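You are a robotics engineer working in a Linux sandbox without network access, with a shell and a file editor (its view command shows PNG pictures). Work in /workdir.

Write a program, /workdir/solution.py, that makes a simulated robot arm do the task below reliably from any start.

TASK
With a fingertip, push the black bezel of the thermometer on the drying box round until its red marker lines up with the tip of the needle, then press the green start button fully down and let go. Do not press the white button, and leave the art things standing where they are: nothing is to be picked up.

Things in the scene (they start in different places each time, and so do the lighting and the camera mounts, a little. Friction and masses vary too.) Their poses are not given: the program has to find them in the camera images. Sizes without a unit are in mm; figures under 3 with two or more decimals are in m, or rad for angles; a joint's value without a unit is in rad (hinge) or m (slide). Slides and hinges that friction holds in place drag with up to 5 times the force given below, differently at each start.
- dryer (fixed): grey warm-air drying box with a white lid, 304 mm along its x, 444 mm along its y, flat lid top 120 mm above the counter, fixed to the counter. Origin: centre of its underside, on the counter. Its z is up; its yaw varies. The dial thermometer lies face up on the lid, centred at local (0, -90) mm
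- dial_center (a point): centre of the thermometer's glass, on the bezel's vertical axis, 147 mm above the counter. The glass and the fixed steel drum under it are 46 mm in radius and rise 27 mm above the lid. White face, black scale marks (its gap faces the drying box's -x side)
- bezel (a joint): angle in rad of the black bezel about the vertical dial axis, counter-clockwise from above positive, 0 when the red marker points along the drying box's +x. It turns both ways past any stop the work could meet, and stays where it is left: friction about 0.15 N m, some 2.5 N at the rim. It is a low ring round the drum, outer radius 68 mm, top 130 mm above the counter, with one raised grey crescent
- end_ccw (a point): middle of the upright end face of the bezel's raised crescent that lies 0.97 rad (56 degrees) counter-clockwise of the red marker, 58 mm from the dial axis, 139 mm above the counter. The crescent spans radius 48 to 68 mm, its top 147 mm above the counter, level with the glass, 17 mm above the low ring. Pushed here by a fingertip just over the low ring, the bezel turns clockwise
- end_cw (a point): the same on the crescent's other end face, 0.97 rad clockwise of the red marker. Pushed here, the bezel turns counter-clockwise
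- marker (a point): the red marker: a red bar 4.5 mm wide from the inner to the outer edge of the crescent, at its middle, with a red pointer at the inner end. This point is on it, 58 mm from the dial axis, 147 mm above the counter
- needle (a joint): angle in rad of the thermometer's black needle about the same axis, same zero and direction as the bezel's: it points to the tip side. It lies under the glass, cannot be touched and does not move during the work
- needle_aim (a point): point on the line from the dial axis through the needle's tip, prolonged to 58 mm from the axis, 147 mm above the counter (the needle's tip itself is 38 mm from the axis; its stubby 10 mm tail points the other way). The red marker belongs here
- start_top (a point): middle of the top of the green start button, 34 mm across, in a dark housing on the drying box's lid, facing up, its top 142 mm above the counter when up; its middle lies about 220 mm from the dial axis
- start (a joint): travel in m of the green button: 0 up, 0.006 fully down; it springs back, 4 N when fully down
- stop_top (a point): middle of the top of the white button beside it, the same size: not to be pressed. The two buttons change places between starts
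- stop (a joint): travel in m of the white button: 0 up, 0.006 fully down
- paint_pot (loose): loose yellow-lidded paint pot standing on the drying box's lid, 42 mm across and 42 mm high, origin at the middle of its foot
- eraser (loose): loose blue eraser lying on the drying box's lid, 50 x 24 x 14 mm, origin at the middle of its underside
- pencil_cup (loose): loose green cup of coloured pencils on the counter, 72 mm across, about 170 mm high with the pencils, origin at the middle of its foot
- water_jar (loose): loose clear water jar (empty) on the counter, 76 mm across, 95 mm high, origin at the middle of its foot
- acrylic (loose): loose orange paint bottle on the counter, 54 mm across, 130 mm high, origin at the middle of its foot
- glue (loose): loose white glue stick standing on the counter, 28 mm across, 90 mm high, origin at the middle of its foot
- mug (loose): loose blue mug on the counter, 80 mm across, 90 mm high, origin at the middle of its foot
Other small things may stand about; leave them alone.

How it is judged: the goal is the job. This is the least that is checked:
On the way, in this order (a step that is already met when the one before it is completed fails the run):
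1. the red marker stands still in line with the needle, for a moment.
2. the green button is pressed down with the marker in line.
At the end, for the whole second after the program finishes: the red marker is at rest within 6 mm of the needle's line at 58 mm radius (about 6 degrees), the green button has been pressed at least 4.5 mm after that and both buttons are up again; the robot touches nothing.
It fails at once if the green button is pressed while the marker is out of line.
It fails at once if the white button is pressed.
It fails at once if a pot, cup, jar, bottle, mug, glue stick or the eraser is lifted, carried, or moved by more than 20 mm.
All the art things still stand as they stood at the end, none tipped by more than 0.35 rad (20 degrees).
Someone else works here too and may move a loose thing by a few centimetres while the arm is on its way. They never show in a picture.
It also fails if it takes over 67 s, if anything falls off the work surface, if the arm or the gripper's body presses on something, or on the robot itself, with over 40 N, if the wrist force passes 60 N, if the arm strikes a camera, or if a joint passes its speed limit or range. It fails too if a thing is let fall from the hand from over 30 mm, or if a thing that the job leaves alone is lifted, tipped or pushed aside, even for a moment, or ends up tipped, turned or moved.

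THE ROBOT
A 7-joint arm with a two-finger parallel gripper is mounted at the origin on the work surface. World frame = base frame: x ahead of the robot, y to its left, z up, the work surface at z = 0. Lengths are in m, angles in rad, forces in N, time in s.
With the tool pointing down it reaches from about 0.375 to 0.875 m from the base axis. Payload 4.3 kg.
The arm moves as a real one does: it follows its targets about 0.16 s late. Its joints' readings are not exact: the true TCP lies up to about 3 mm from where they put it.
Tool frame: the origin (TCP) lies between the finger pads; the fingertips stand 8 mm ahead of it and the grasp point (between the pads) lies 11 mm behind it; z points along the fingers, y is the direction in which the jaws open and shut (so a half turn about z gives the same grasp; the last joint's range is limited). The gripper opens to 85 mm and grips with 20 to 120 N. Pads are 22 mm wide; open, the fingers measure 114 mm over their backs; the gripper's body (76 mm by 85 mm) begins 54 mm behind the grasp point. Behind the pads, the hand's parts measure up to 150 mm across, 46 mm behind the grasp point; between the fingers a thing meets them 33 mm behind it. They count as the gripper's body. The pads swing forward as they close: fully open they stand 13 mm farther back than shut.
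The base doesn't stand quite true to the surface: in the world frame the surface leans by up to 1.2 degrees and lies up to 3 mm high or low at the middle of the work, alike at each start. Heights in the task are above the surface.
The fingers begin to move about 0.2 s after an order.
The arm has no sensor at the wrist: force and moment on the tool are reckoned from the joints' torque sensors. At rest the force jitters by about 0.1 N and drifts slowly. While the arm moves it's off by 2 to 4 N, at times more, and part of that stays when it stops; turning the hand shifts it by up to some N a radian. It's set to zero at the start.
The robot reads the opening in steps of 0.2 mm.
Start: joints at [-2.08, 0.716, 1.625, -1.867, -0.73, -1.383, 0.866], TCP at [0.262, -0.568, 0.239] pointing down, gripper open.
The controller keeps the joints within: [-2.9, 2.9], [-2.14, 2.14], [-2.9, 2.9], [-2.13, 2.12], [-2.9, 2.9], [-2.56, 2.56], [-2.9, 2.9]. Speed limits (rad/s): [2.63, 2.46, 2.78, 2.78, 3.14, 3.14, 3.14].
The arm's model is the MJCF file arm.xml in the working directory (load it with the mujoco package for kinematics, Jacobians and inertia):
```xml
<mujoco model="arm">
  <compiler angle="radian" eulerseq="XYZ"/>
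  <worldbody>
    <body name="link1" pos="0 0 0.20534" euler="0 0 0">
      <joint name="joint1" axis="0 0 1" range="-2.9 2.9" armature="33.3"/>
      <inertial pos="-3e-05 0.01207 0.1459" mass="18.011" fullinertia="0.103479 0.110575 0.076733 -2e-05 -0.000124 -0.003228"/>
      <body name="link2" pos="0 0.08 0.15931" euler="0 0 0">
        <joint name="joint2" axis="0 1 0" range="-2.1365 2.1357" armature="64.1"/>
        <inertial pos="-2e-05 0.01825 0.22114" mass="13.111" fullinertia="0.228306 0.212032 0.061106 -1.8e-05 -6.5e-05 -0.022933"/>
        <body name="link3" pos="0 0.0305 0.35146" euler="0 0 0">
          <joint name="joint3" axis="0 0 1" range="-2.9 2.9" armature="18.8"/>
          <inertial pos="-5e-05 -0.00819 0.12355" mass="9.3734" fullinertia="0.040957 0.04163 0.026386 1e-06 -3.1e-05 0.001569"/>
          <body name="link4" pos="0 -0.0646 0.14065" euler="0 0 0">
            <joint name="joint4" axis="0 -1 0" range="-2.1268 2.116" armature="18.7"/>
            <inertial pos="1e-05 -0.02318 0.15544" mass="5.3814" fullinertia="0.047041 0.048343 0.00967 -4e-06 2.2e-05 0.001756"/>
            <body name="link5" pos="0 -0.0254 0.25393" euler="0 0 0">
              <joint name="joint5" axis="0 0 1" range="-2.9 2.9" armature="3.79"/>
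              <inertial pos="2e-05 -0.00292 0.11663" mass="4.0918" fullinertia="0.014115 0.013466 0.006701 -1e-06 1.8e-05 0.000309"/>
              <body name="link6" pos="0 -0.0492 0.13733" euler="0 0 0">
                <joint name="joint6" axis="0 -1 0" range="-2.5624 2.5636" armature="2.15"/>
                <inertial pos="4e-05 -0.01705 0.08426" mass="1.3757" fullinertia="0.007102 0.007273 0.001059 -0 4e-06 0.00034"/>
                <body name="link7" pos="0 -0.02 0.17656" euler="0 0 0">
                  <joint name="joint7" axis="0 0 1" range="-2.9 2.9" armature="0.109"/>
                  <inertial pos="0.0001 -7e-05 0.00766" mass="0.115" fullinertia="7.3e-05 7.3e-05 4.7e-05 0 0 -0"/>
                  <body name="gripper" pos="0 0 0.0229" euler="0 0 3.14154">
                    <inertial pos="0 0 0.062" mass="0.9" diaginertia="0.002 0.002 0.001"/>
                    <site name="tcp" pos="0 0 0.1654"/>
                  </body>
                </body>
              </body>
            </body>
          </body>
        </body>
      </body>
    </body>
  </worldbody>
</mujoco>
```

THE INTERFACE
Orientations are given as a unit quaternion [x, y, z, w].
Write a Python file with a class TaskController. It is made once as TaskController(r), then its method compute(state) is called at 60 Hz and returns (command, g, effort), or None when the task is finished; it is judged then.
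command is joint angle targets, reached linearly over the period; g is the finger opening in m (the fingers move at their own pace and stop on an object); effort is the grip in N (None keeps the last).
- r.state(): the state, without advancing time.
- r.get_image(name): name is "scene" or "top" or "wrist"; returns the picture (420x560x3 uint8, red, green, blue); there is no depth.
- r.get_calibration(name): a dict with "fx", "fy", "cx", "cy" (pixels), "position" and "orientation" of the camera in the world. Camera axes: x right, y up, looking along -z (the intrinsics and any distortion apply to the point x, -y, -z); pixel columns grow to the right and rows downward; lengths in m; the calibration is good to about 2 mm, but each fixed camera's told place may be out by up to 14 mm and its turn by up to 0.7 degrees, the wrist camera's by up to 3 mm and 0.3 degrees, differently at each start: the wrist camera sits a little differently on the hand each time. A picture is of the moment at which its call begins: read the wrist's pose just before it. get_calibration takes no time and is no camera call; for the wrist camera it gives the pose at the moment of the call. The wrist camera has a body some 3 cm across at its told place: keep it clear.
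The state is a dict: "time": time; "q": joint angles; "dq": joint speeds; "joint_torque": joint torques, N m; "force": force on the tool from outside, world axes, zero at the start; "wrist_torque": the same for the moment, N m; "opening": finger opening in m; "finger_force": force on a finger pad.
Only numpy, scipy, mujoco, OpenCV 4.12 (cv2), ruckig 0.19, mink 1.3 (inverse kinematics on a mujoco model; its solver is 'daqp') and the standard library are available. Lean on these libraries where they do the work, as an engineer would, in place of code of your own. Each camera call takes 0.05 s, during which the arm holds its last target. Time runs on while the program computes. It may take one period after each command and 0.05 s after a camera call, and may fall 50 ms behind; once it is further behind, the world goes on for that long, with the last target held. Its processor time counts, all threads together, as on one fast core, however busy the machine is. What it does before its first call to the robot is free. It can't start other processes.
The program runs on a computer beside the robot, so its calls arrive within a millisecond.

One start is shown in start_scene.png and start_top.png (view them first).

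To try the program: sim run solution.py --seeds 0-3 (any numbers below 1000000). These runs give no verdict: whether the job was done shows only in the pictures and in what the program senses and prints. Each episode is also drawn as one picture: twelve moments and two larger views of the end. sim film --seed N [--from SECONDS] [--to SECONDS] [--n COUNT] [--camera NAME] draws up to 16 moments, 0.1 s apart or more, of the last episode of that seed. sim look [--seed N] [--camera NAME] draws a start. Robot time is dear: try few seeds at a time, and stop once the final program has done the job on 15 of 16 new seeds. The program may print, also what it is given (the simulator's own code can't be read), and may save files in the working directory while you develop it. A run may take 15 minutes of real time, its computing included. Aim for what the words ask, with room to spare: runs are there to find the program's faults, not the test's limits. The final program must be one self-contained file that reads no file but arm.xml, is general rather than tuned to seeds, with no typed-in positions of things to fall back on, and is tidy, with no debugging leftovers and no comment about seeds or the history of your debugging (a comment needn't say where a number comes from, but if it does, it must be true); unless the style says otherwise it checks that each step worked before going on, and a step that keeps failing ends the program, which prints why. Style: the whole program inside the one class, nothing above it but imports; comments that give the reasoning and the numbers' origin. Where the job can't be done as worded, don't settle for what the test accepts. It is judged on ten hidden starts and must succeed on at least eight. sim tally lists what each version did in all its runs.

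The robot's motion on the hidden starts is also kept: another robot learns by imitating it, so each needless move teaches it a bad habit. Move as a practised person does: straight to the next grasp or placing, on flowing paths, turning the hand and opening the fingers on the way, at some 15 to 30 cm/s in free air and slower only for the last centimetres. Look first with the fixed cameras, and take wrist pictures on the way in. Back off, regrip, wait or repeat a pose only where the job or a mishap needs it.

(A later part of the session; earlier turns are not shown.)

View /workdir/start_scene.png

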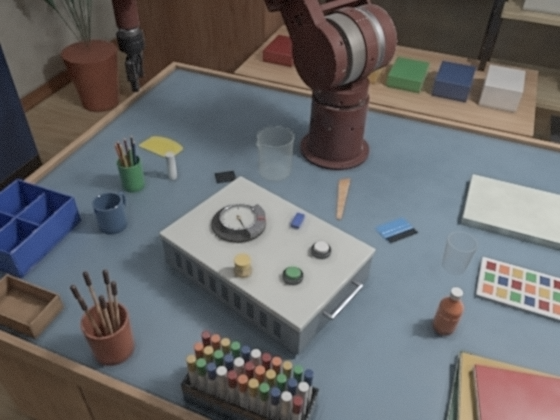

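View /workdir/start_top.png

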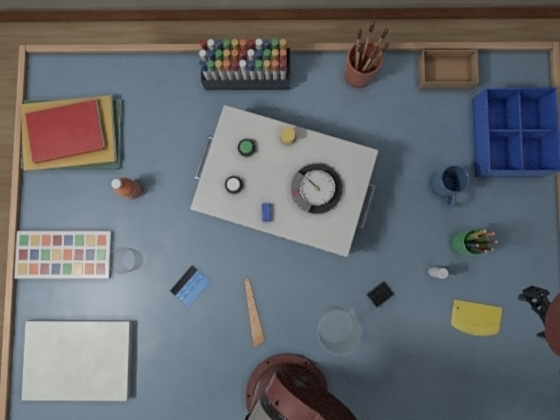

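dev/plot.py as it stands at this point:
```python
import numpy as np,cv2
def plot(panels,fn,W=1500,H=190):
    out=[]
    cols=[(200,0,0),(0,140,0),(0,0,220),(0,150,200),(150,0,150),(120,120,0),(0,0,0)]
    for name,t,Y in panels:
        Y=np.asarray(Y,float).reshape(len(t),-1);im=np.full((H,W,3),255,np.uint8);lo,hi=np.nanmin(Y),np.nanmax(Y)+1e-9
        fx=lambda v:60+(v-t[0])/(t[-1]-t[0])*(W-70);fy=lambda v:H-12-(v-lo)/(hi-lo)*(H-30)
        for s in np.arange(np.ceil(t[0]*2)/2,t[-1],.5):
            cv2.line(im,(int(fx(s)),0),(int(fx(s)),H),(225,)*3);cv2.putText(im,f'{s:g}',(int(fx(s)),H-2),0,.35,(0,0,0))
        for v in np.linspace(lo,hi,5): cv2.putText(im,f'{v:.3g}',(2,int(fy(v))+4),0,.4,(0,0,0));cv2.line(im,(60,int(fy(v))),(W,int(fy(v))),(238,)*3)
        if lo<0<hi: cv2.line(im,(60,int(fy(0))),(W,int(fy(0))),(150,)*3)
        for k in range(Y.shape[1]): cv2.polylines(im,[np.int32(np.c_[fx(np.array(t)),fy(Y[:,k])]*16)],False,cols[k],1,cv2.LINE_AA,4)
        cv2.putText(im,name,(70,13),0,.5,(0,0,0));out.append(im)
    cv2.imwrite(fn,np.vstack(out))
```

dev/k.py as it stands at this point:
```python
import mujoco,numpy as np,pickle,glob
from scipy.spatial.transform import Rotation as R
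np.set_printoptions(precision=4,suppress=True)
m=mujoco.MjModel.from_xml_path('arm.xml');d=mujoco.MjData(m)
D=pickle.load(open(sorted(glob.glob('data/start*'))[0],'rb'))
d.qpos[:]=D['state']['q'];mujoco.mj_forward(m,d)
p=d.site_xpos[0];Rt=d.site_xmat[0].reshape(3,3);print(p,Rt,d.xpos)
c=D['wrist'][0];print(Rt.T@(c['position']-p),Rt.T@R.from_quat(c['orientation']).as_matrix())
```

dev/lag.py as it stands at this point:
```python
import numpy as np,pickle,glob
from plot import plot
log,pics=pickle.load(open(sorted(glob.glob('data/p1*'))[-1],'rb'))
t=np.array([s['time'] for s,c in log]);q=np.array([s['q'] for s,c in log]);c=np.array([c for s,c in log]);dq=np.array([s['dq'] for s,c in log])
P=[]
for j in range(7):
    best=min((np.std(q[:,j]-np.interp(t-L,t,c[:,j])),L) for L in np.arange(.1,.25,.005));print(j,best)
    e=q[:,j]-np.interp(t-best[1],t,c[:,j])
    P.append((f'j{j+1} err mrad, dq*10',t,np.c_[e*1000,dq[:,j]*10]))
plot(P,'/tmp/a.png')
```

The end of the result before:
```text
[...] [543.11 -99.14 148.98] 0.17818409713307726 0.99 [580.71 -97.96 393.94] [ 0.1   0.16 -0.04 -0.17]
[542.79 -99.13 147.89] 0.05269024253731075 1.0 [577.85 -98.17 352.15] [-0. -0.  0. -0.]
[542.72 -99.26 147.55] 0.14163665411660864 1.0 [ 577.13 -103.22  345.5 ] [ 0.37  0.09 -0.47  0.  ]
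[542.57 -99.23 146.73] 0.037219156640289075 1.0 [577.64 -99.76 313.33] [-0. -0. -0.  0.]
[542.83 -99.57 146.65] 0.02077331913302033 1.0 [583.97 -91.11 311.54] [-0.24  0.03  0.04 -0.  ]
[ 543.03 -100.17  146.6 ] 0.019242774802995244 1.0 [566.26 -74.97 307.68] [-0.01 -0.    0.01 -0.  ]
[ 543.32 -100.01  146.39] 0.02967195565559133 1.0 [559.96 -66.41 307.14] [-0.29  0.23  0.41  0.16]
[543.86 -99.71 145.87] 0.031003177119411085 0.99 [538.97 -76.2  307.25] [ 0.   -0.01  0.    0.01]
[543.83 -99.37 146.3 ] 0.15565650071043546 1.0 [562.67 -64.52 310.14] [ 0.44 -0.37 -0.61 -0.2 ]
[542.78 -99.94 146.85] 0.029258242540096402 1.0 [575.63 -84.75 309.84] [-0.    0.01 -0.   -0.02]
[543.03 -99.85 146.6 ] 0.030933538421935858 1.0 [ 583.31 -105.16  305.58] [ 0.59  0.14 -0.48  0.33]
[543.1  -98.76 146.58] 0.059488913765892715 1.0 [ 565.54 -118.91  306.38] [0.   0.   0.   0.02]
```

```bash
cd /workdir; cat > solution.py <<'E'
import cv2
import mink
import mujoco
import numpy as np
import ruckig
from scipy.ndimage import gaussian_filter1d
from scipy.optimize import least_squares
from scipy.spatial.transform import Rotation


class TaskController:
    """Turns the thermometer's bezel to its needle, then presses the green button.

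    The shut fingertips drop in behind one end of the crescent and sweep round the dial. The
    hand turns with the bezel, which keeps the wrist camera over the dial, so marker and needle
    are compared in one and the same picture all the way. Lengths are in m, angles in rad and
    about the world's z; "side" is +1 for a counter-clockwise push, -1 for a clockwise one.
    """

    PERIOD = 1 / 60
    SHUTTER = 0.05              # a camera call holds the arm's target this long
    TRIES = 3

    # Sizes from the task.
    GLASS_Z, GLASS_R, BEZEL_R = 0.147, 0.046, 0.068
    CRESCENT_HALF = 0.97
    BUTTON_Z, BUTTON_R, BUTTON_FROM_DIAL, BUTTON_TRAVEL = 0.142, 0.017, 0.22, 0.006
    TIP_AHEAD = 0.008
    # Half sizes of the shut fingertips: the pads' width is given, their thickness is read
    # from a wrist picture.
    TIP_HALF_X, TIP_HALF_Y = 0.011, 0.0075

    # Fingertip heights over the glass. Pushing: about midway down the 17 mm end face.
    # Hovering: 20 mm over the paint pot, the tallest thing on the lid.
    PUSH_HEIGHT, HOVER_HEIGHT = -0.010, 0.035
    DRUM_GAP = 0.006            # the wrist camera's 3 mm of error, and as much for tracking
    END_GAP = 0.008             # between fingertip and end face while dropping in
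    WRIST_RANGE = 2.72          # joint 7's 2.9, less room for what the wrist pictures change
    AIM, IN_LINE = 0.03, 0.06   # push on beyond AIM, never press beyond IN_LINE; 0.10 is allowed
    GRIP = 60.0
    BUMP = 25.0                 # N; the stiffest bezel takes 0.75 N m / 52 mm = 14 N
    BOTTOMED = 9.0              # N; the button's spring gives 4 N at most

    # Speed, acceleration and jerk of the parts that the hand's motion is the sum of.
    LIMITS = {"pivot": (0.28, 0.6, 3.0), "height": (0.15, 0.6, 4.0), "arc": (1.4, 2.0, 10.0),
              "twist": (1.7, 3.0, 12.0), "elbow": (1.0, 1.8, 8.0)}

    def __init__(self, r):
        model = mujoco.MjModel.from_xml_path("arm.xml")
        self.planned, self.sensed = mink.Configuration(model), mink.Configuration(model)
        self.hand_task = mink.FrameTask("tcp", "site", position_cost=1.0, orientation_cost=0.5)
        self.elbow_task = mink.PostureTask(model, cost=np.array([0, 0, 0.02, 0, 0, 0, 0]))
        self.joint_limits = [mink.ConfigurationLimit(model, min_distance_from_limits=0.03)]
        self.r = r
        self.state = None
        self.paths = {}
        self.clock = self.early = self.last_picture = 0.0
        self.radius = self.GLASS_R + self.DRUM_GAP + self.TIP_HALF_X
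        self.dial = self.marker = self.needle = self.button_offset = None
        self.script = self.run()

    def compute(self, state):
        self.state = state
        self.clock = max(self.clock, state["time"])
        if next(self.script, "finished") == "finished":
            return None
        self.clock = max(self.clock, state["time"] + self.PERIOD + self.early)
        return self.joint_targets(), 0.0, self.GRIP

    # ---------------------------------------------------------------- the job

    def run(self):
        self.start_paths()
        try:
            self.survey()
            yield from self.set_marker()
            yield from self.press_start()
        except RuntimeError as reason:
            print(f"Giving up: {reason}")
            yield from self.rise()
        while not self.arrived("height", after=0.2):
            yield

    def survey(self):
        """Find dial, marker, needle and green button with a fixed camera."""
        for name in ("top", "scene"):
            view = self.picture(name)
            dial = self.find_dial(view)
            if dial is None:
                continue
            marker, needle = self.read_marker(view, dial), self.read_needle(view, dial)
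            button = self.find_button(view, dial)
            if marker is not None and button is not None:
                # Glare may hide the needle from afar; the wrist pictures then set this right.
                self.needle = marker + np.pi if needle is None else needle
                self.dial, self.marker = dial, marker
                # As an offset it loses most of the camera's error once the dial is seen close.
                self.button_offset = button - dial
                return
        raise RuntimeError("neither fixed camera shows the dial's marker and the green button")

    def set_marker(self):
        for _ in range(self.TRIES):
            side, twist = self.choose_push()
            trouble = yield from self.drop_in(side, twist)
            if not trouble:
                trouble = yield from self.push(side, twist)
                # Ease off the end face while rising, or the finger would drag the bezel.
                self.move("arc", self.now("arc") - side * 0.06)
            yield from self.rise()
            if not trouble:
                trouble = yield from self.confirm_marker()
            if not trouble:
                return
            print(f"Bezel: {trouble}")
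        raise RuntimeError(f"the marker is not on the needle after {self.TRIES} tries")

    def choose_push(self):
        """The way round, and the hand's twist from facing the dial, that need least turning.

        The twist is zero unless joint 7 would run out of range during the sweep.
        """
        options = []
        for side in (1, -1):
            turn = side * (self.needle - self.marker) % (2 * np.pi)
            middle = self.wrist_angle(self.marker + side * (turn / 2 - self.lead(0.0)))
            excess = max(0.0, abs(middle) + turn / 2 + 0.07 - self.WRIST_RANGE)
            options.append((turn + 2 * excess, side, np.sign(middle) * excess))
        return min(options)[1:]

    def drop_in(self, side, twist):
        """Travel to the crescent's trailing end and sink behind it. Returns any trouble."""
        self.change_radius(self.GLASS_R + self.DRUM_GAP + self.tip_extent(twist)[0])
        turn = side * (self.needle - self.marker) % (2 * np.pi)
        behind = side * (self.lead(twist) + self.END_GAP / self.radius)
        # Of the equivalent angles, take the one from which joint 7 can make the whole sweep.
        middle = self.marker - behind + side * turn / 2
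        entry = self.azimuth() - self.wrist_angle(middle) - np.pi - side * turn / 2
        self.change_arc(entry)
        self.move("twist", twist)
        self.move("elbow", 0.0)     # elbow up: only so does joint 4 reach the dial's near side
        self.move("pivot", self.dial[:2])
        sightings, deadline = 0, self.clock + 6.0
        lowering = sinking = False
        while not (sinking and self.left("height") < 0.003):
            if self.clock > deadline:
                return "the wrist camera did not make out the dial"
            if not lowering and self.left("pivot") < 0.13:
                lowering = True
                self.move("height", self.dial[2] + self.HOVER_HEIGHT)
            if self.left("pivot") < 0.06 and self.picture_due(0.2):
                if (yield from self.look_at_dial()):
                    sightings += 1
                    if abs(self.wrap(self.needle - self.marker - side * turn)) > 0.2:
                        return "the needle is not where it seemed from afar"
                    self.move("pivot", self.dial[:2])
                    self.move("arc", entry + self.wrap(self.marker - behind - entry))
                    self.move("height", self.dial[2] + (self.PUSH_HEIGHT if sinking
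                                                        else self.HOVER_HEIGHT),
                              speed=0.07 if sinking else None)
            if (not sinking and sightings and self.left("pivot") < 0.012
                    and self.left("twist") < 0.1):
                sinking = True
                self.move("height", self.dial[2] + self.PUSH_HEIGHT, speed=0.07)
            if sinking and np.linalg.norm(self.state["force"]) > self.BUMP:
                return "the fingertip bumped on its way down"
            yield
        return None

    def push(self, side, twist):
        """Sweep the crescent along until the marker meets the needle. Returns any trouble."""
        # Until a picture shows how far the marker runs ahead of the finger, assume 4 mm more
        # than it should: stopping short is cheap, overshooting means changing ends.
        longest_lead = self.lead(twist) + 0.004 / self.radius
        finger, deadline = self.now("arc")[0], self.clock + 8.0
        seen, resting = True, False
        while self.clock < deadline:
            if seen:
                # A marker a little past the needle must not count as a whole turn short of it.
                short = (side * (self.needle - self.marker) + 1.0) % (2 * np.pi) - 1.0
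                if resting and short < self.AIM:
                    return None
                slack = max(0.0, side * self.wrap(self.marker - finger) - longest_lead)
                self.move("arc", finger + side * (short + slack))
                self.move("pivot", self.dial[:2])
            seen = False
            if np.linalg.norm(self.state["force"]) > self.BUMP:
                return "the bezel resists too much"
            resting = self.arrived("arc", after=0.25)
            if self.picture_due(0.1) if resting else (self.picture_due(0.4)
                                                      and self.left("arc") > 0.05):
                seen = yield from self.look_at_dial()
                x, y = self.fingertip()[:2] - self.dial[:2]
                arc = self.now("arc")[0]
                finger = arc + self.wrap(np.arctan2(y, x) - arc)
            yield
        return "the marker did not reach the needle"

    def confirm_marker(self):
        """Read the dial once more, with the finger off it. Returns any trouble."""
        for _ in range(self.TRIES):
            if (yield from self.look_at_dial()):
                error = self.wrap(self.needle - self.marker)
                if abs(error) < self.IN_LINE:
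                    return None
                return f"the marker is {np.degrees(error):.1f} degrees off"
        return "the dial could not be read after the push"

    def press_start(self):
        button = self.dial + self.button_offset
        for _ in range(self.TRIES):
            yield from self.reach_button(button)
            pressed = yield from self.press_down(button)
            self.move("height", button[2] + 0.03)
            if pressed:
                return
            print("Button: it did not go down to its stop")
            while not self.arrived("height"):
                yield
        raise RuntimeError(f"the green button is not pressed after {self.TRIES} tries")

    def reach_button(self, button):
        """Travel to just over the button, correcting its place from wrist pictures."""
        arm = self.radius * self.unit(self.goal("arc")[0])[:2]
        self.move("pivot", button[:2] - arm)
        lowering = False
        while not (lowering and self.left("height") < 0.002):
            if not lowering and self.left("pivot") < 0.03:
                lowering = True
                # The surface's 1.2 degrees of lean may put the button 5 mm higher than this.
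                self.move("height", button[2] + 0.006)
            if (self.left("pivot") < 0.08 and self.fingertip()[2] > button[2] + 0.03
                    and self.picture_due(0.25)):
                view = yield from self.wrist_picture()
                seen = self.refine_button(view, button)
                if seen is not None:
                    button[:2] = seen
                    self.move("pivot", button[:2] - arm)
            yield

    def press_down(self, button):
        """Sink until the force is more than the spring can give. Returns whether it was."""
        self.move("height", button[2] - self.BUTTON_TRAVEL - 0.010, speed=0.02)
        idle = self.state["force"][2]
        while not self.arrived("height", after=0.3):
            if self.state["force"][2] - idle > self.BOTTOMED:
                return True
            yield
        return False

    def rise(self):
        """Lift to hovering height; returns as soon as the fingertip is over the crescent."""
        if self.dial is not None and self.goal("height")[0] < self.dial[2] + self.HOVER_HEIGHT:
            self.move("height", self.dial[2] + self.HOVER_HEIGHT)
            while self.now("height")[0] < self.dial[2] + 0.012:
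                yield

    # ---------------------------------------------------------------- geometry

    @staticmethod
    def wrap(angle):
        return (angle + np.pi) % (2 * np.pi) - np.pi

    @staticmethod
    def unit(angle):
        return np.stack([np.cos(angle), np.sin(angle), np.zeros_like(angle)], axis=-1)

    def tip_extent(self, twist):
        """The fingertips' half sizes across and along their path round the dial."""
        c, s = abs(np.cos(twist)), abs(np.sin(twist))
        return self.TIP_HALF_X * c + self.TIP_HALF_Y * s, self.TIP_HALF_X * s + self.TIP_HALF_Y * c

    def lead(self, twist):
        """The angle from the fingertips' middle to the marker while they touch the end face."""
        return self.CRESCENT_HALF + self.tip_extent(twist)[1] / (self.GLASS_R + self.DRUM_GAP)

    def azimuth(self):
        """Joint 1 over the dial with the elbow up; in arm.xml the hand is 49 mm off its plane."""
        return np.arctan2(self.dial[1], self.dial[0]) + 0.049 / np.hypot(*self.dial[:2])

    def wrist_angle(self, arc):
        """Joint 7, roughly, with the finger at this angle on the dial and the hand facing it."""
        return self.wrap(self.azimuth() - arc - np.pi)

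    def fingertip(self):
        self.sensed.update(self.state["q"])
        tcp = self.sensed.get_transform_frame_to_world("tcp", "site")
        return tcp.apply(np.array([0.0, 0.0, self.TIP_AHEAD]))

    # ---------------------------------------------------------------- motion
    # The fingertip is at pivot + radius * unit(arc), at the given height, and the tool's x (the
    # camera's side) points at the pivot, turned by the twist. Each part has a jerk-limited path
    # of its own that can be re-aimed at any time, so strokes overlap and flow into each other.

    def start_paths(self):
        self.planned.update(self.state["q"])
        tool = self.planned.get_transform_frame_to_world("tcp", "site").rotation().as_matrix()
        arc = np.arctan2(tool[1, 0], tool[0, 0]) - np.pi
        tip = self.fingertip()
        for part, value in (("pivot", (tip - self.radius * self.unit(arc))[:2]), ("arc", arc),
                            ("height", tip[2]), ("twist", 0.0), ("elbow", self.state["q"][2])):
            self.place(part, value)

    def place(self, part, value):
        """Put a part at rest at a value."""
        value = np.atleast_1d(value)
        self.plan(part, (value, 0 * value, 0 * value), value, self.LIMITS[part])

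    def move(self, part, goal, speed=None):
        """Send a part to a goal from wherever it is, at whatever speed it has."""
        top_speed, acceleration, jerk = self.LIMITS[part]
        self.plan(part, self.motion(part), np.atleast_1d(goal),
                  (speed or top_speed, acceleration, jerk))

    def plan(self, part, motion, goal, limits):
        size = len(goal)
        request = ruckig.InputParameter(size)
        request.current_position, request.current_velocity, request.current_acceleration = (
            list(v) for v in motion)
        request.target_position = list(goal)
        request.max_velocity, request.max_acceleration, request.max_jerk = (
            [limit] * size for limit in limits)
        request.synchronization = ruckig.Synchronization.Phase
        path = ruckig.Trajectory(size)
        ruckig.Ruckig(size).calculate(request, path)
        self.paths[part] = (path, self.clock, goal.copy())

    def motion(self, part):
        path, start, goal = self.paths[part]
        if self.clock - start >= path.duration:
            return goal.copy(), 0 * goal, 0 * goal
        return np.array(path.at_time(self.clock - start))

    def now(self, part):
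        return self.motion(part)[0]

    def goal(self, part):
        return self.paths[part][2]

    def left(self, part):
        return np.linalg.norm(self.goal(part) - self.now(part))

    def arrived(self, part, after=0.0):
        path, start, _ = self.paths[part]
        return self.clock >= start + path.duration + after

    def change_radius(self, radius):
        self.redescribe(radius, self.now("arc")[0])

    def change_arc(self, arc):
        self.redescribe(self.radius, arc)

    def redescribe(self, radius, arc):
        """Give the hand's present pose a new radius and arc, without moving it."""
        old_arc = self.now("arc")[0]
        shift = self.radius * self.unit(old_arc) - radius * self.unit(arc)
        self.place("pivot", self.now("pivot") + shift[:2])
        self.place("twist", self.now("twist") + old_arc - arc)
        self.place("arc", arc)
        self.radius = radius

    def joint_targets(self):
        arc = self.now("arc")[0]
        position = (np.r_[self.now("pivot"), self.now("height") + self.TIP_AHEAD]
                    + self.radius * self.unit(arc))
        heading = arc + np.pi + self.now("twist")[0]
        rotation = mink.SO3.from_z_radians(heading) @ mink.SO3.from_x_radians(np.pi)
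        self.hand_task.set_target(mink.SE3.from_rotation_and_translation(rotation, position))
        posture = np.zeros(7)
        posture[2] = self.now("elbow")[0]
        self.elbow_task.set_target(posture)
        for _ in range(2):
            velocity = mink.solve_ik(self.planned, [self.hand_task, self.elbow_task], self.PERIOD,
                                     "daqp", damping=1e-6, limits=self.joint_limits)
            self.planned.integrate_inplace(velocity, self.PERIOD)
        return self.planned.q.copy()

    # ---------------------------------------------------------------- vision

    def picture(self, name):
        calibration = self.r.get_calibration(name)
        return calibration, self.r.get_image(name).astype(np.float32)

    def picture_due(self, interval):
        return self.clock - self.last_picture >= interval

    def wrist_picture(self):
        """The target to be held is sent half a camera call early, so the arm keeps its pace."""
        self.early = self.SHUTTER / 2
        yield
        self.early = 0.0
        self.last_picture = self.clock
        return self.picture("wrist")

    def look_at_dial(self):
        """Update dial, marker and needle from a wrist picture. Returns whether all were seen."""
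        view = yield from self.wrist_picture()
        hub = self.find_hub(view, self.dial)
        dial = None if hub is None else self.fit_rim(view, hub)
        if dial is None:
            return False
        marker, needle = self.read_marker(view, dial), self.read_needle(view, dial)
        if marker is None or needle is None:
            return False
        self.dial, self.marker, self.needle = dial, marker, needle
        return True

    @staticmethod
    def sample(view, points):
        """The colours at a 2-D array of world points; black outside the picture."""
        camera, image = view
        local = (points - camera["position"]) @ Rotation.from_quat(
            camera["orientation"]).as_matrix()
        column = camera["cx"] - camera["fx"] * local[..., 0] / local[..., 2]
        row = camera["cy"] + camera["fy"] * local[..., 1] / local[..., 2]
        return cv2.remap(image, column.astype(np.float32), row.astype(np.float32),
                         cv2.INTER_LINEAR)

    @staticmethod
    def grid(centre, half, step):
        """A level square of world points."""
        count = round(half / step)
        x, y = np.meshgrid(*[np.arange(-count, count + 1) * step] * 2)
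        return centre + np.stack([x, y, 0 * x], axis=-1)

    def spokes(self, centre, angles, radii):
        """Level world points round a centre: a row per angle, a column per radius."""
        return centre + self.unit(angles)[:, None] * radii[None, :, None]

    @staticmethod
    def tint(colours, channel):
        """How far one channel stands above both others, as a share of the brightness."""
        others = np.delete(colours, channel, axis=-1).max(axis=-1)
        return (colours[..., channel] - others) / (colours.max(axis=-1) + 20)

    def find_dial(self, view):
        """Match a dark ring between a light face and a light lid, anywhere within reach."""
        step = 0.003
        points = self.grid(np.array([0.45, 0.0, self.GLASS_Z - 0.005]), 0.55, step)
        radius = np.linalg.norm(self.grid(np.zeros(3), 0.075, step), axis=-1)
        ring = np.float32((radius < self.GLASS_R) | (radius > self.BEZEL_R))
        match = cv2.matchTemplate(self.sample(view, points).mean(axis=-1), ring,
                                  cv2.TM_CCOEFF_NORMED)
        _, score, _, (column, row) = cv2.minMaxLoc(match)
        if score < 0.55:
            return None
        return np.r_[points[row + len(ring) // 2, column + len(ring) // 2, :2], self.GLASS_Z]

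    def find_button(self, view, dial):
        """The greenest button-sized patch at about the given distance from the dial."""
        step = 0.002
        points = self.grid(np.r_[dial[:2], self.BUTTON_Z], self.BUTTON_FROM_DIAL + 0.06, step)
        green = self.tint(self.sample(view, points), 1)
        # Centre minus surround answers to a spot, not to a green surface or a colour cast.
        spot = (cv2.GaussianBlur(green, (0, 0), 0.6 * self.BUTTON_R / step)
                - cv2.GaussianBlur(green, (0, 0), 1.2 * self.BUTTON_R / step))
        spot[abs(np.linalg.norm(points - dial, axis=-1) - self.BUTTON_FROM_DIAL) > 0.035] = 0
        best = np.unravel_index(spot.argmax(), spot.shape)
        if spot[best] < 0.03:
            return None
        disc = ((np.linalg.norm(points - points[best], axis=-1) < 1.5 * self.BUTTON_R)
                & (green > green[best] / 2))
        return points[disc].mean(axis=0)

    def refine_button(self, view, button):
        """The middle of the green patch in a wrist picture, if the fingers hide none of it."""
        step = 0.0005
        # The patch takes in the button's side, so its middle lies a little under the top.
        points = self.grid(button - [0, 0, 0.003], 2 * self.BUTTON_R, step)
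        green = self.tint(self.sample(view, points), 1)
        patch = np.uint8(green > max(0.05, np.percentile(green, 92) / 2))
        outlines, _ = cv2.findContours(patch, cv2.RETR_EXTERNAL, cv2.CHAIN_APPROX_NONE)
        if not outlines:
            return None
        outline = max(outlines, key=cv2.contourArea)
        middle, radius = cv2.minEnclosingCircle(outline)
        whole = cv2.contourArea(outline) > 0.8 * np.pi * radius ** 2
        if not whole or abs(radius * step / self.BUTTON_R - 1.05) > 0.15:
            return None
        return points[0, 0, :2] + step * np.array(middle)

    def find_hub(self, view, dial):
        """The needle's brass hub, within the 30 mm by which a fixed camera can be out."""
        step = 0.0005
        points = self.grid(dial, 0.04, step)
        colours = self.sample(view, points)
        yellow = cv2.GaussianBlur(colours[..., :2].min(axis=-1) - colours[..., 2], (0, 0),
                                  0.003 / step)
        best = np.unravel_index(yellow.argmax(), yellow.shape)
        return points[best] if yellow[best] - np.median(yellow) > 6 else None

    def fit_rim(self, view, centre):
        """The glass's centre in 3-D, from the known radius of the drum's bright outer edge."""
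        eye = view[0]["position"]
        angles = np.linspace(0, 2 * np.pi, 120, endpoint=False)
        # Beside the grey crescent the edge has too little contrast.
        marker = self.read_marker(view, centre)
        if marker is None:
            return None
        angles = angles[abs(self.wrap(angles - marker)) > self.CRESCENT_HALF + 0.1]
        for span, sharp in ((0.007, False), (0.002, True)):
            points = self.spokes(centre, angles, self.GLASS_R + np.arange(-span, span, 0.0002))
            grey = self.sample(view, points).mean(axis=-1)
            # In the logarithm the step onto the black ring beats those within the face, but it
            # lies a little too far out; plain brightness then places it without bias.
            slope = gaussian_filter1d(grey if sharp else np.log(grey + 5), 2, axis=1, order=1,
                                      mode="nearest")
            rays = (points[np.arange(len(angles)), slope.argmin(axis=1)] - eye)[grey.min(1) > 0]
            if len(rays) < 30:
                return None

            def misfit(guess):
                hits = eye + rays * (guess[2] - eye[2]) / rays[:, 2:]
                return np.linalg.norm(hits - guess, axis=1) - self.GLASS_R

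            fit = least_squares(misfit, centre, loss="cauchy", f_scale=0.0004, max_nfev=30)
            centre = fit.x
        good = np.mean(abs(fit.fun) < 0.0006) > 0.7 and abs(centre[2] - self.GLASS_Z) < 0.02
        return centre if good else None

    def read_marker(self, view, dial):
        """The direction of the red bar on the crescent."""
        angles = np.radians(np.arange(0, 360, 0.5))
        colours = self.sample(view, self.spokes(dial, angles, np.linspace(0.051, 0.065, 15)))
        red = gaussian_filter1d(self.tint(colours, 0).mean(axis=1), 2, mode="wrap")
        red -= np.median(red)
        if red.max() < 0.05:
            return None
        peak = angles[red.argmax()]
        offsets = self.wrap(angles - peak)
        weights = np.clip(red - red.max() / 2, 0, None) * (abs(offsets) < 0.2)
        return peak + np.average(offsets, weights=weights)

    def read_needle(self, view, dial):
        """The direction of the needle's long end."""
        step = 0.0004
        points = self.grid(dial, 0.04, step)
        grey = self.sample(view, points).mean(axis=-1)
        # A closing wider than the needle leaves the face as lit, broad shadows included.
        face = cv2.morphologyEx(grey, cv2.MORPH_CLOSE, np.ones((21, 21), np.uint8))
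        dark = 1 - (grey + 1) / (face + 1)
        offsets = (points - dial)[..., :2]
        radius = np.linalg.norm(offsets, axis=-1)
        # Outside the 10 mm tail and inside the scale marks, only the needle is dark.
        band = (radius > 0.012) & (radius < 0.031)
        offsets, dark = offsets[band], dark[band]
        bins = np.int32(np.degrees(np.arctan2(offsets[:, 1], offsets[:, 0])) % 360 // 3) % 120
        profile = np.bincount(bins, dark) / np.bincount(bins)
        if profile.max() - np.median(profile) < 0.12:
            return None
        rough = np.radians(3 * profile.argmax() + 1.5)
        along = offsets @ self.unit(rough)[:2]
        across = offsets @ self.unit(rough + np.pi / 2)[:2]
        shaft = (along > 0) & (abs(across) < 0.005) & (dark > 0.7 * profile.max())
        # The shaft's own slope is free of the parallax from its lying under the glass.
        slope = np.polyfit(along[shaft], across[shaft], 1)[0]
        return rough + np.arctan(slope)
E
cat > dev/offline.py <<'E'
import sys;sys.path.insert(0,'/workdir')
import numpy as np,pickle,glob,time
from solution import TaskController as T
np.set_printoptions(precision=1,suppress=True,linewidth=170)
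s=T(None);deg=lambda a:None if a is None else round(float(np.degrees(s.wrap(a))),1)
for f in sorted(glob.glob('data/start*')):
    D=pickle.load(open(f,'rb'));o=[]
    for n in ['top','scene']:
        t=time.process_time();v=(D[n][0],D[n][1].astype(np.float32));d=s.find_dial(v)
        if d is None: o.append(None);continue
        b=s.find_button(v,d);o+=[d[:2]*1000,deg(s.read_marker(v,d)),deg(s.read_needle(v,d)),None if b is None else (b-d)[:2]*1000,round(time.process_time()-t,3)]
    print(*o)
log,pics=pickle.load(open(sorted(glob.glob('data/p1*'))[-1],'rb'))
for st,c,im in pics:
    t=time.process_time();v=(c,im.astype(np.float32));h=s.find_hub(v,np.array([.5525,-.0975,.147]));d=None if h is None else s.fit_rim(v,h)
    print(None if d is None else (d*1000,deg(s.read_marker(v,d)),deg(s.read_needle(v,d))),round(time.process_time()-t,3))
E
python dev/offline.py
```

```text
[597.   3.] -172.6 -7.2 [-116.9  191.3] 0.094 [627.  -6.] -169.6 -6.7 [-112.5  186.8] 0.071
[564. -99.] -148.8 22.1 [ 21.7 229.7] 0.065 [ 540. -102.] -151.5 21.4 [ 21.8 234.9] 0.068
[ 564. -120.] 174.9 -51.0 [ 45.7 224. ] 0.07 [ 582. -102.] -179.5 -51.2 [ 43.6 218.9] 0.071
[552. -96.] -167.4 -2.8 [ -0.9 221.1] 0.068 [555. -75.] -166.6 -3.4 [ -3.7 215.7] 0.068
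[ 603. -105.] -120.9 -37.5 [-125.   197.9] 0.068 [ 609. -117.] -122.5 -37.1 [-123.7  202.4] 0.066
[564. -69.] 147.1 -2.8 [ 12.5 217.4] 0.067 None
[570. -99.] -167.6 59.3 [ 69.2 221.4] 0.067 [588. -96.] -168.0 59.1 [  17.9 -247.8] 0.063
[564. -24.] -142.9 -36.7 [ 95.7 200.1] 0.062 [558. -12.] -146.2 -37.2 [100.3 200.5] 0.059
[591. -18.] 179.4 60.8 [ 10.2 221.3] 0.058 [609.  -9.] -178.5 60.3 [ 16.3 218.8] 0.057
[ 588. -111.] 143.0 -26.9 [-67.1 219.7] 0.059 [591. -96.] 156.8 -32.0 [-75.8 211.2] 0.06
[ 579. -111.] 122.2 -12.0 [117.2 192.8] 0.061 [600. -87.] 137.7 None [106.7 185.7] 0.056
[ 585. -132.] -133.6 13.2 [-19.4 220.5] 0.06 [ 597. -147.] -138.2 15.1 [   6.6 -253.7] 0.061
None 0.011
None 0.004
(array([ 542. , -104.2,  151.6]), -168.4, -3.2) 0.059
(array([ 542.9, -100.6,  148.9]), -168.6, -2.7) 0.05
(array([543.2, -99.5, 148.4]), -168.7, -4.2) 0.041
(array([543. , -99.2, 148.3]), -168.7, -3.8) 0.042
(array([543.1, -99.2, 148.3]), -168.7, -3.8) 0.03
(array([542.9, -99.1, 147.3]), -168.7, -3.7) 0.029
(array([542.7, -99.1, 146.8]), -168.7, -4.2) 0.029
(array([542.6, -99.2, 146.4]), -168.7, -4.1) 0.032
(array([542.5, -99.2, 146. ]), -168.8, -3.6) 0.035
(array([542.7, -99.6, 145.9]), -168.4, -3.1) 0.034
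(array([ 543. , -100.2,  145.8]), -168.8, -4.1) 0.035
(array([ 543.4, -100.1,  145.7]), -168.4, -3.5) 0.034
(array([543.9, -99.7, 145.3]), -168.7, -3.9) 0.03
(array([543.8, -99.4, 145.4]), -169.3, -4.3) 0.036
(array([ 542.8, -100. ,  146. ]), -168.6, -3.8) 0.034
(array([542.9, -99.8, 146. ]), -169.2, -4.1) 0.04
(array([543. , -98.7, 146.1]), -168.8, -3.6) 0.038
```

```bash
cd /workdir; cat > dev/wrap.py <<'E'


import pickle as _p, time as _t
_Base = TaskController
class TaskController(_Base):
    def __init__(s, r):
        super().__init__(r); s.log=[]; s.pics=[]; s.ev=[]
    def compute(s, st):
        o=super().compute(st)
        if o is not None: s.log.append((st,o[0].copy(),s.fingertip(),{k:s.now(k) for k in s.paths},None if s.dial is None else s.dial.copy()))
        else: _p.dump((s.log,s.pics,s.ev),open(f'/workdir/data/run_{_t.time_ns()}.pkl','wb'))
        return o
    def picture(s,n):
        t=s.r.state()['time'];v=super().picture(n); s.pics.append((t,n,v[0],v[1].astype(np.uint8),None if s.dial is None else s.dial.copy())); return v
    def note(s,*a): s.ev.append((round(s.state['time'],2),)+a)
    def look_at_dial(s):
        ok=yield from super().look_at_dial()
        s.note('look',ok,s.dial.copy(),s.marker,s.needle,s.fingertip()); return ok
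    def refine_button(s,v,b):
        o=super().refine_button(v,b); s.note('button',b.copy(),o,s.fingertip()); return o
    def choose_push(s):
        o=super().choose_push(); s.note('plan',o,s.dial.copy(),s.marker,s.needle); return o
    def push(s,*a):
        s.note('push'); return (yield from super().push(*a))
    def press_down(s,*a):
        s.note('press'); o=yield from super().press_down(*a); s.note('pressed',o,s.fingertip()); return o
E
cat > dev/go.sh <<'E'
cd /workdir; cat solution.py dev/wrap.py > dev/logged.py; sim run dev/logged.py --seeds $1
E
cat > dev/show.py <<'E'
import numpy as np,pickle,glob,sys,cv2
from plot import plot
np.set_printoptions(precision=1,suppress=True,linewidth=170)
W=lambda a:round(float(np.degrees((a+np.pi)%(2*np.pi)-np.pi)),1)
log,pics,ev=pickle.load(open(sorted(glob.glob('data/run*'))[int(sys.argv[1])],'rb'))
for e in ev:
    if e[1]=='look': d=e[6]-e[3];print(e[0],'look',e[2],e[3]*1000,'m',W(e[4]),'n',W(e[5]),'err',W(e[5]-e[4]),'| r',round(np.hypot(*d[:2])*1000,1),'h',round(d[2]*1000,1),'lead',W(e[4]-np.arctan2(d[1],d[0])))
    elif e[1]=='plan': print(e[0],'plan',e[2],e[3]*1000,W(e[4]),W(e[5]))
    else: print(*[x*1000 if isinstance(x,np.ndarray) else x for x in e])
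t=np.array([l[0]['time'] for l in log]);tip=np.array([l[2] for l in log]);dial=np.array([l[4] for l in log]);d=(tip-dial)*1000
print('gaps',np.unique(np.diff(t).round(3),return_counts=True)[1],np.unique(np.diff(t*1000).round()))
plot([('speed',t,np.linalg.norm(np.gradient(tip,t,axis=0),axis=1)),('radius',t,np.clip(np.hypot(d[:,0],d[:,1]),55,72)),('height, cmd',t,np.clip(np.c_[d[:,2],[1000*(l[3]['height'][0]-l[4][2]) for l in log]],-30,45)),('force',t,[l[0]['force'] for l in log]),('q',t,[l[0]['q'] for l in log]),('dq',t,[l[0]['dq'] for l in log]),('opening',t,[min(l[0]['opening'],.003) for l in log])],'/tmp/a.png')
ims=[cv2.putText(cv2.resize(p[3][...,::-1],(400,300),interpolation=cv2.INTER_AREA),f'{p[0]:.2f}',(5,20),0,.6,(0,255,255),2) for p in pics]
ims+=[ims[0]*0]*(-len(ims)%4);cv2.imwrite('/tmp/b.png',np.vstack([np.hstack(ims[i:i+4]) for i in range(0,len(ims),4)]))
E
bash dev/go.sh 2; python dev/show.py -1
```

View /tmp/a.png

View /tmp/b.png

```text
seed 2: stopped at 10.32 s: the force at the wrist passed 60 N (10.32 s)
  peaks (forces smoothed over 0.04 s; joint_speed as a share of its limit): {'wrist_N': 62.41, 'joint_speed': 0.56}
seed 2 drawn, picture: /workdir/pics/film_16_2.png
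1 run
Traceback (most recent call last):
  File "/workdir/dev/show.py", line 5, in <module>
    log,pics,ev=pickle.load(open(sorted(glob.glob('data/run*'))[int(sys.argv[1])],'rb'))
                                 ~~~~~~~~~~~~~~~~~~~~~~~~~~~~~~^^^^^^^^^^^^^^^^^^
IndexError: list index out of range
```

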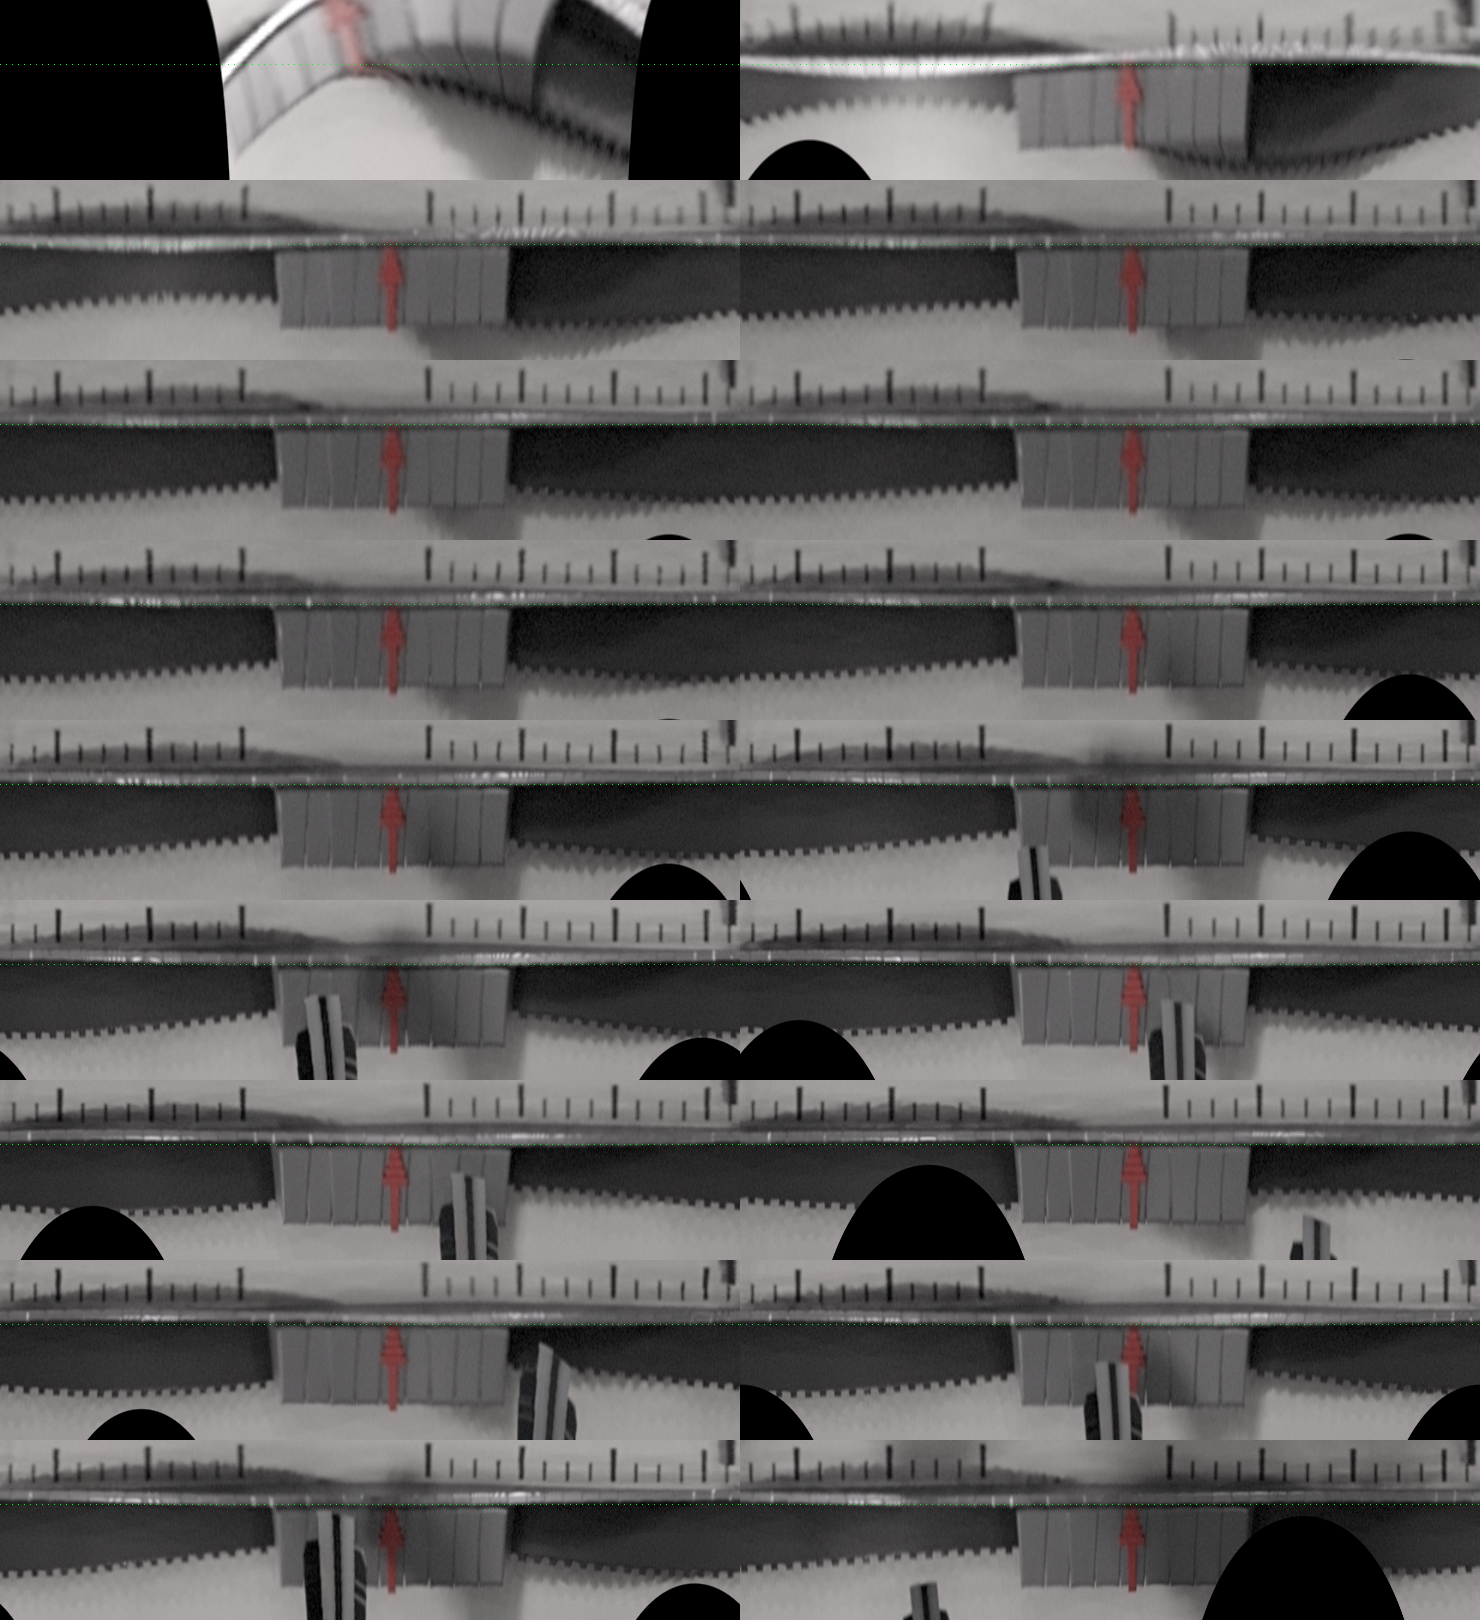

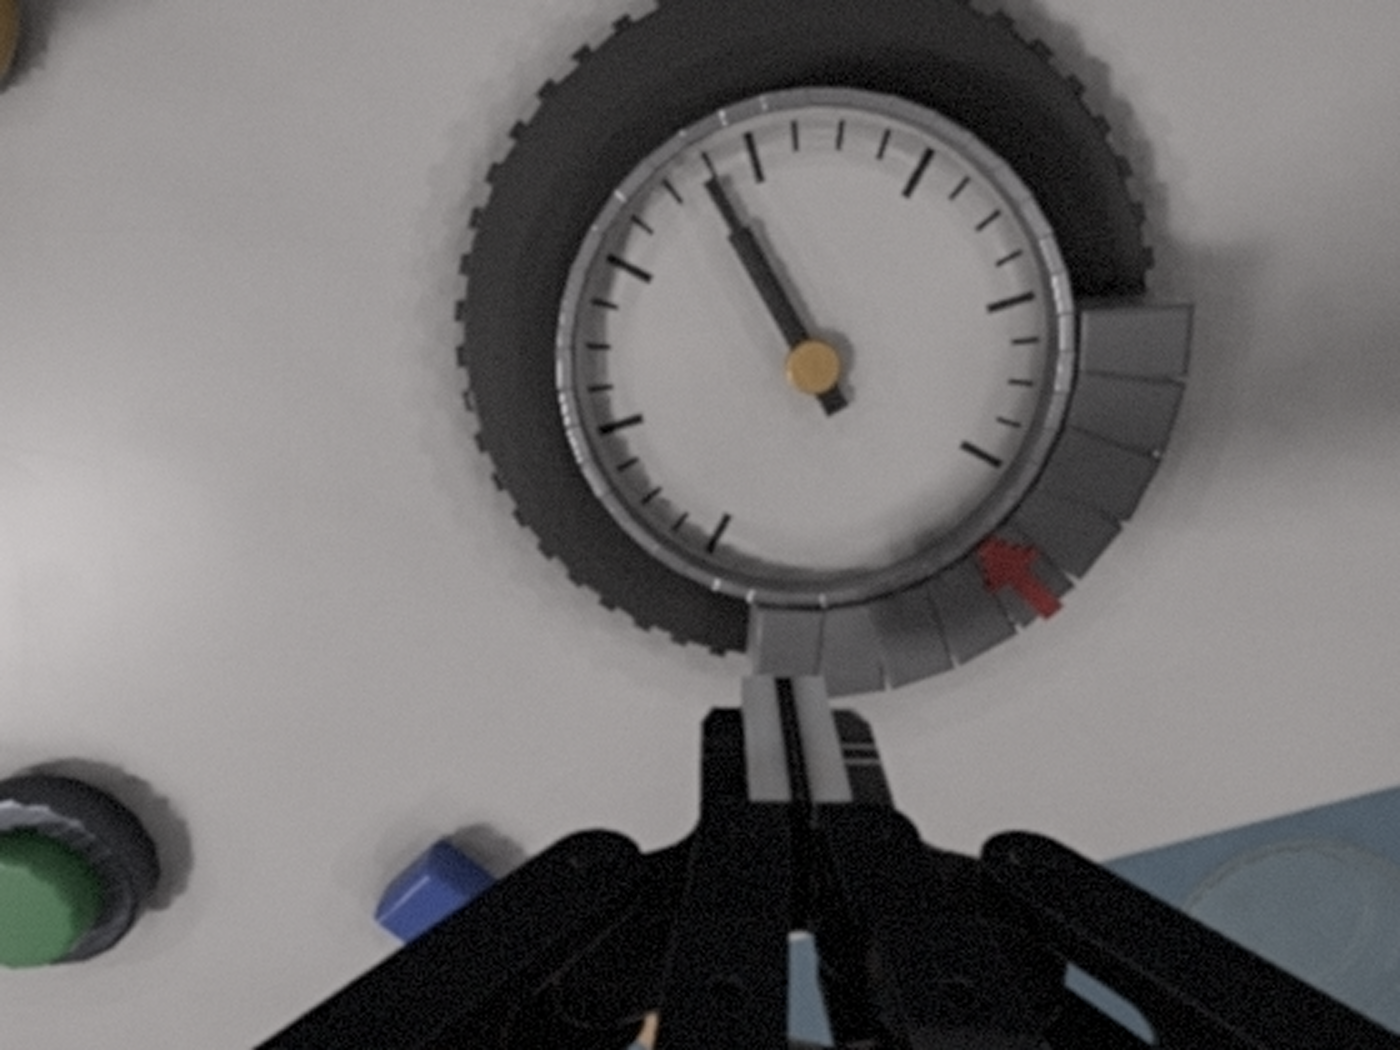

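View /workdir/pics/film_16_2.png

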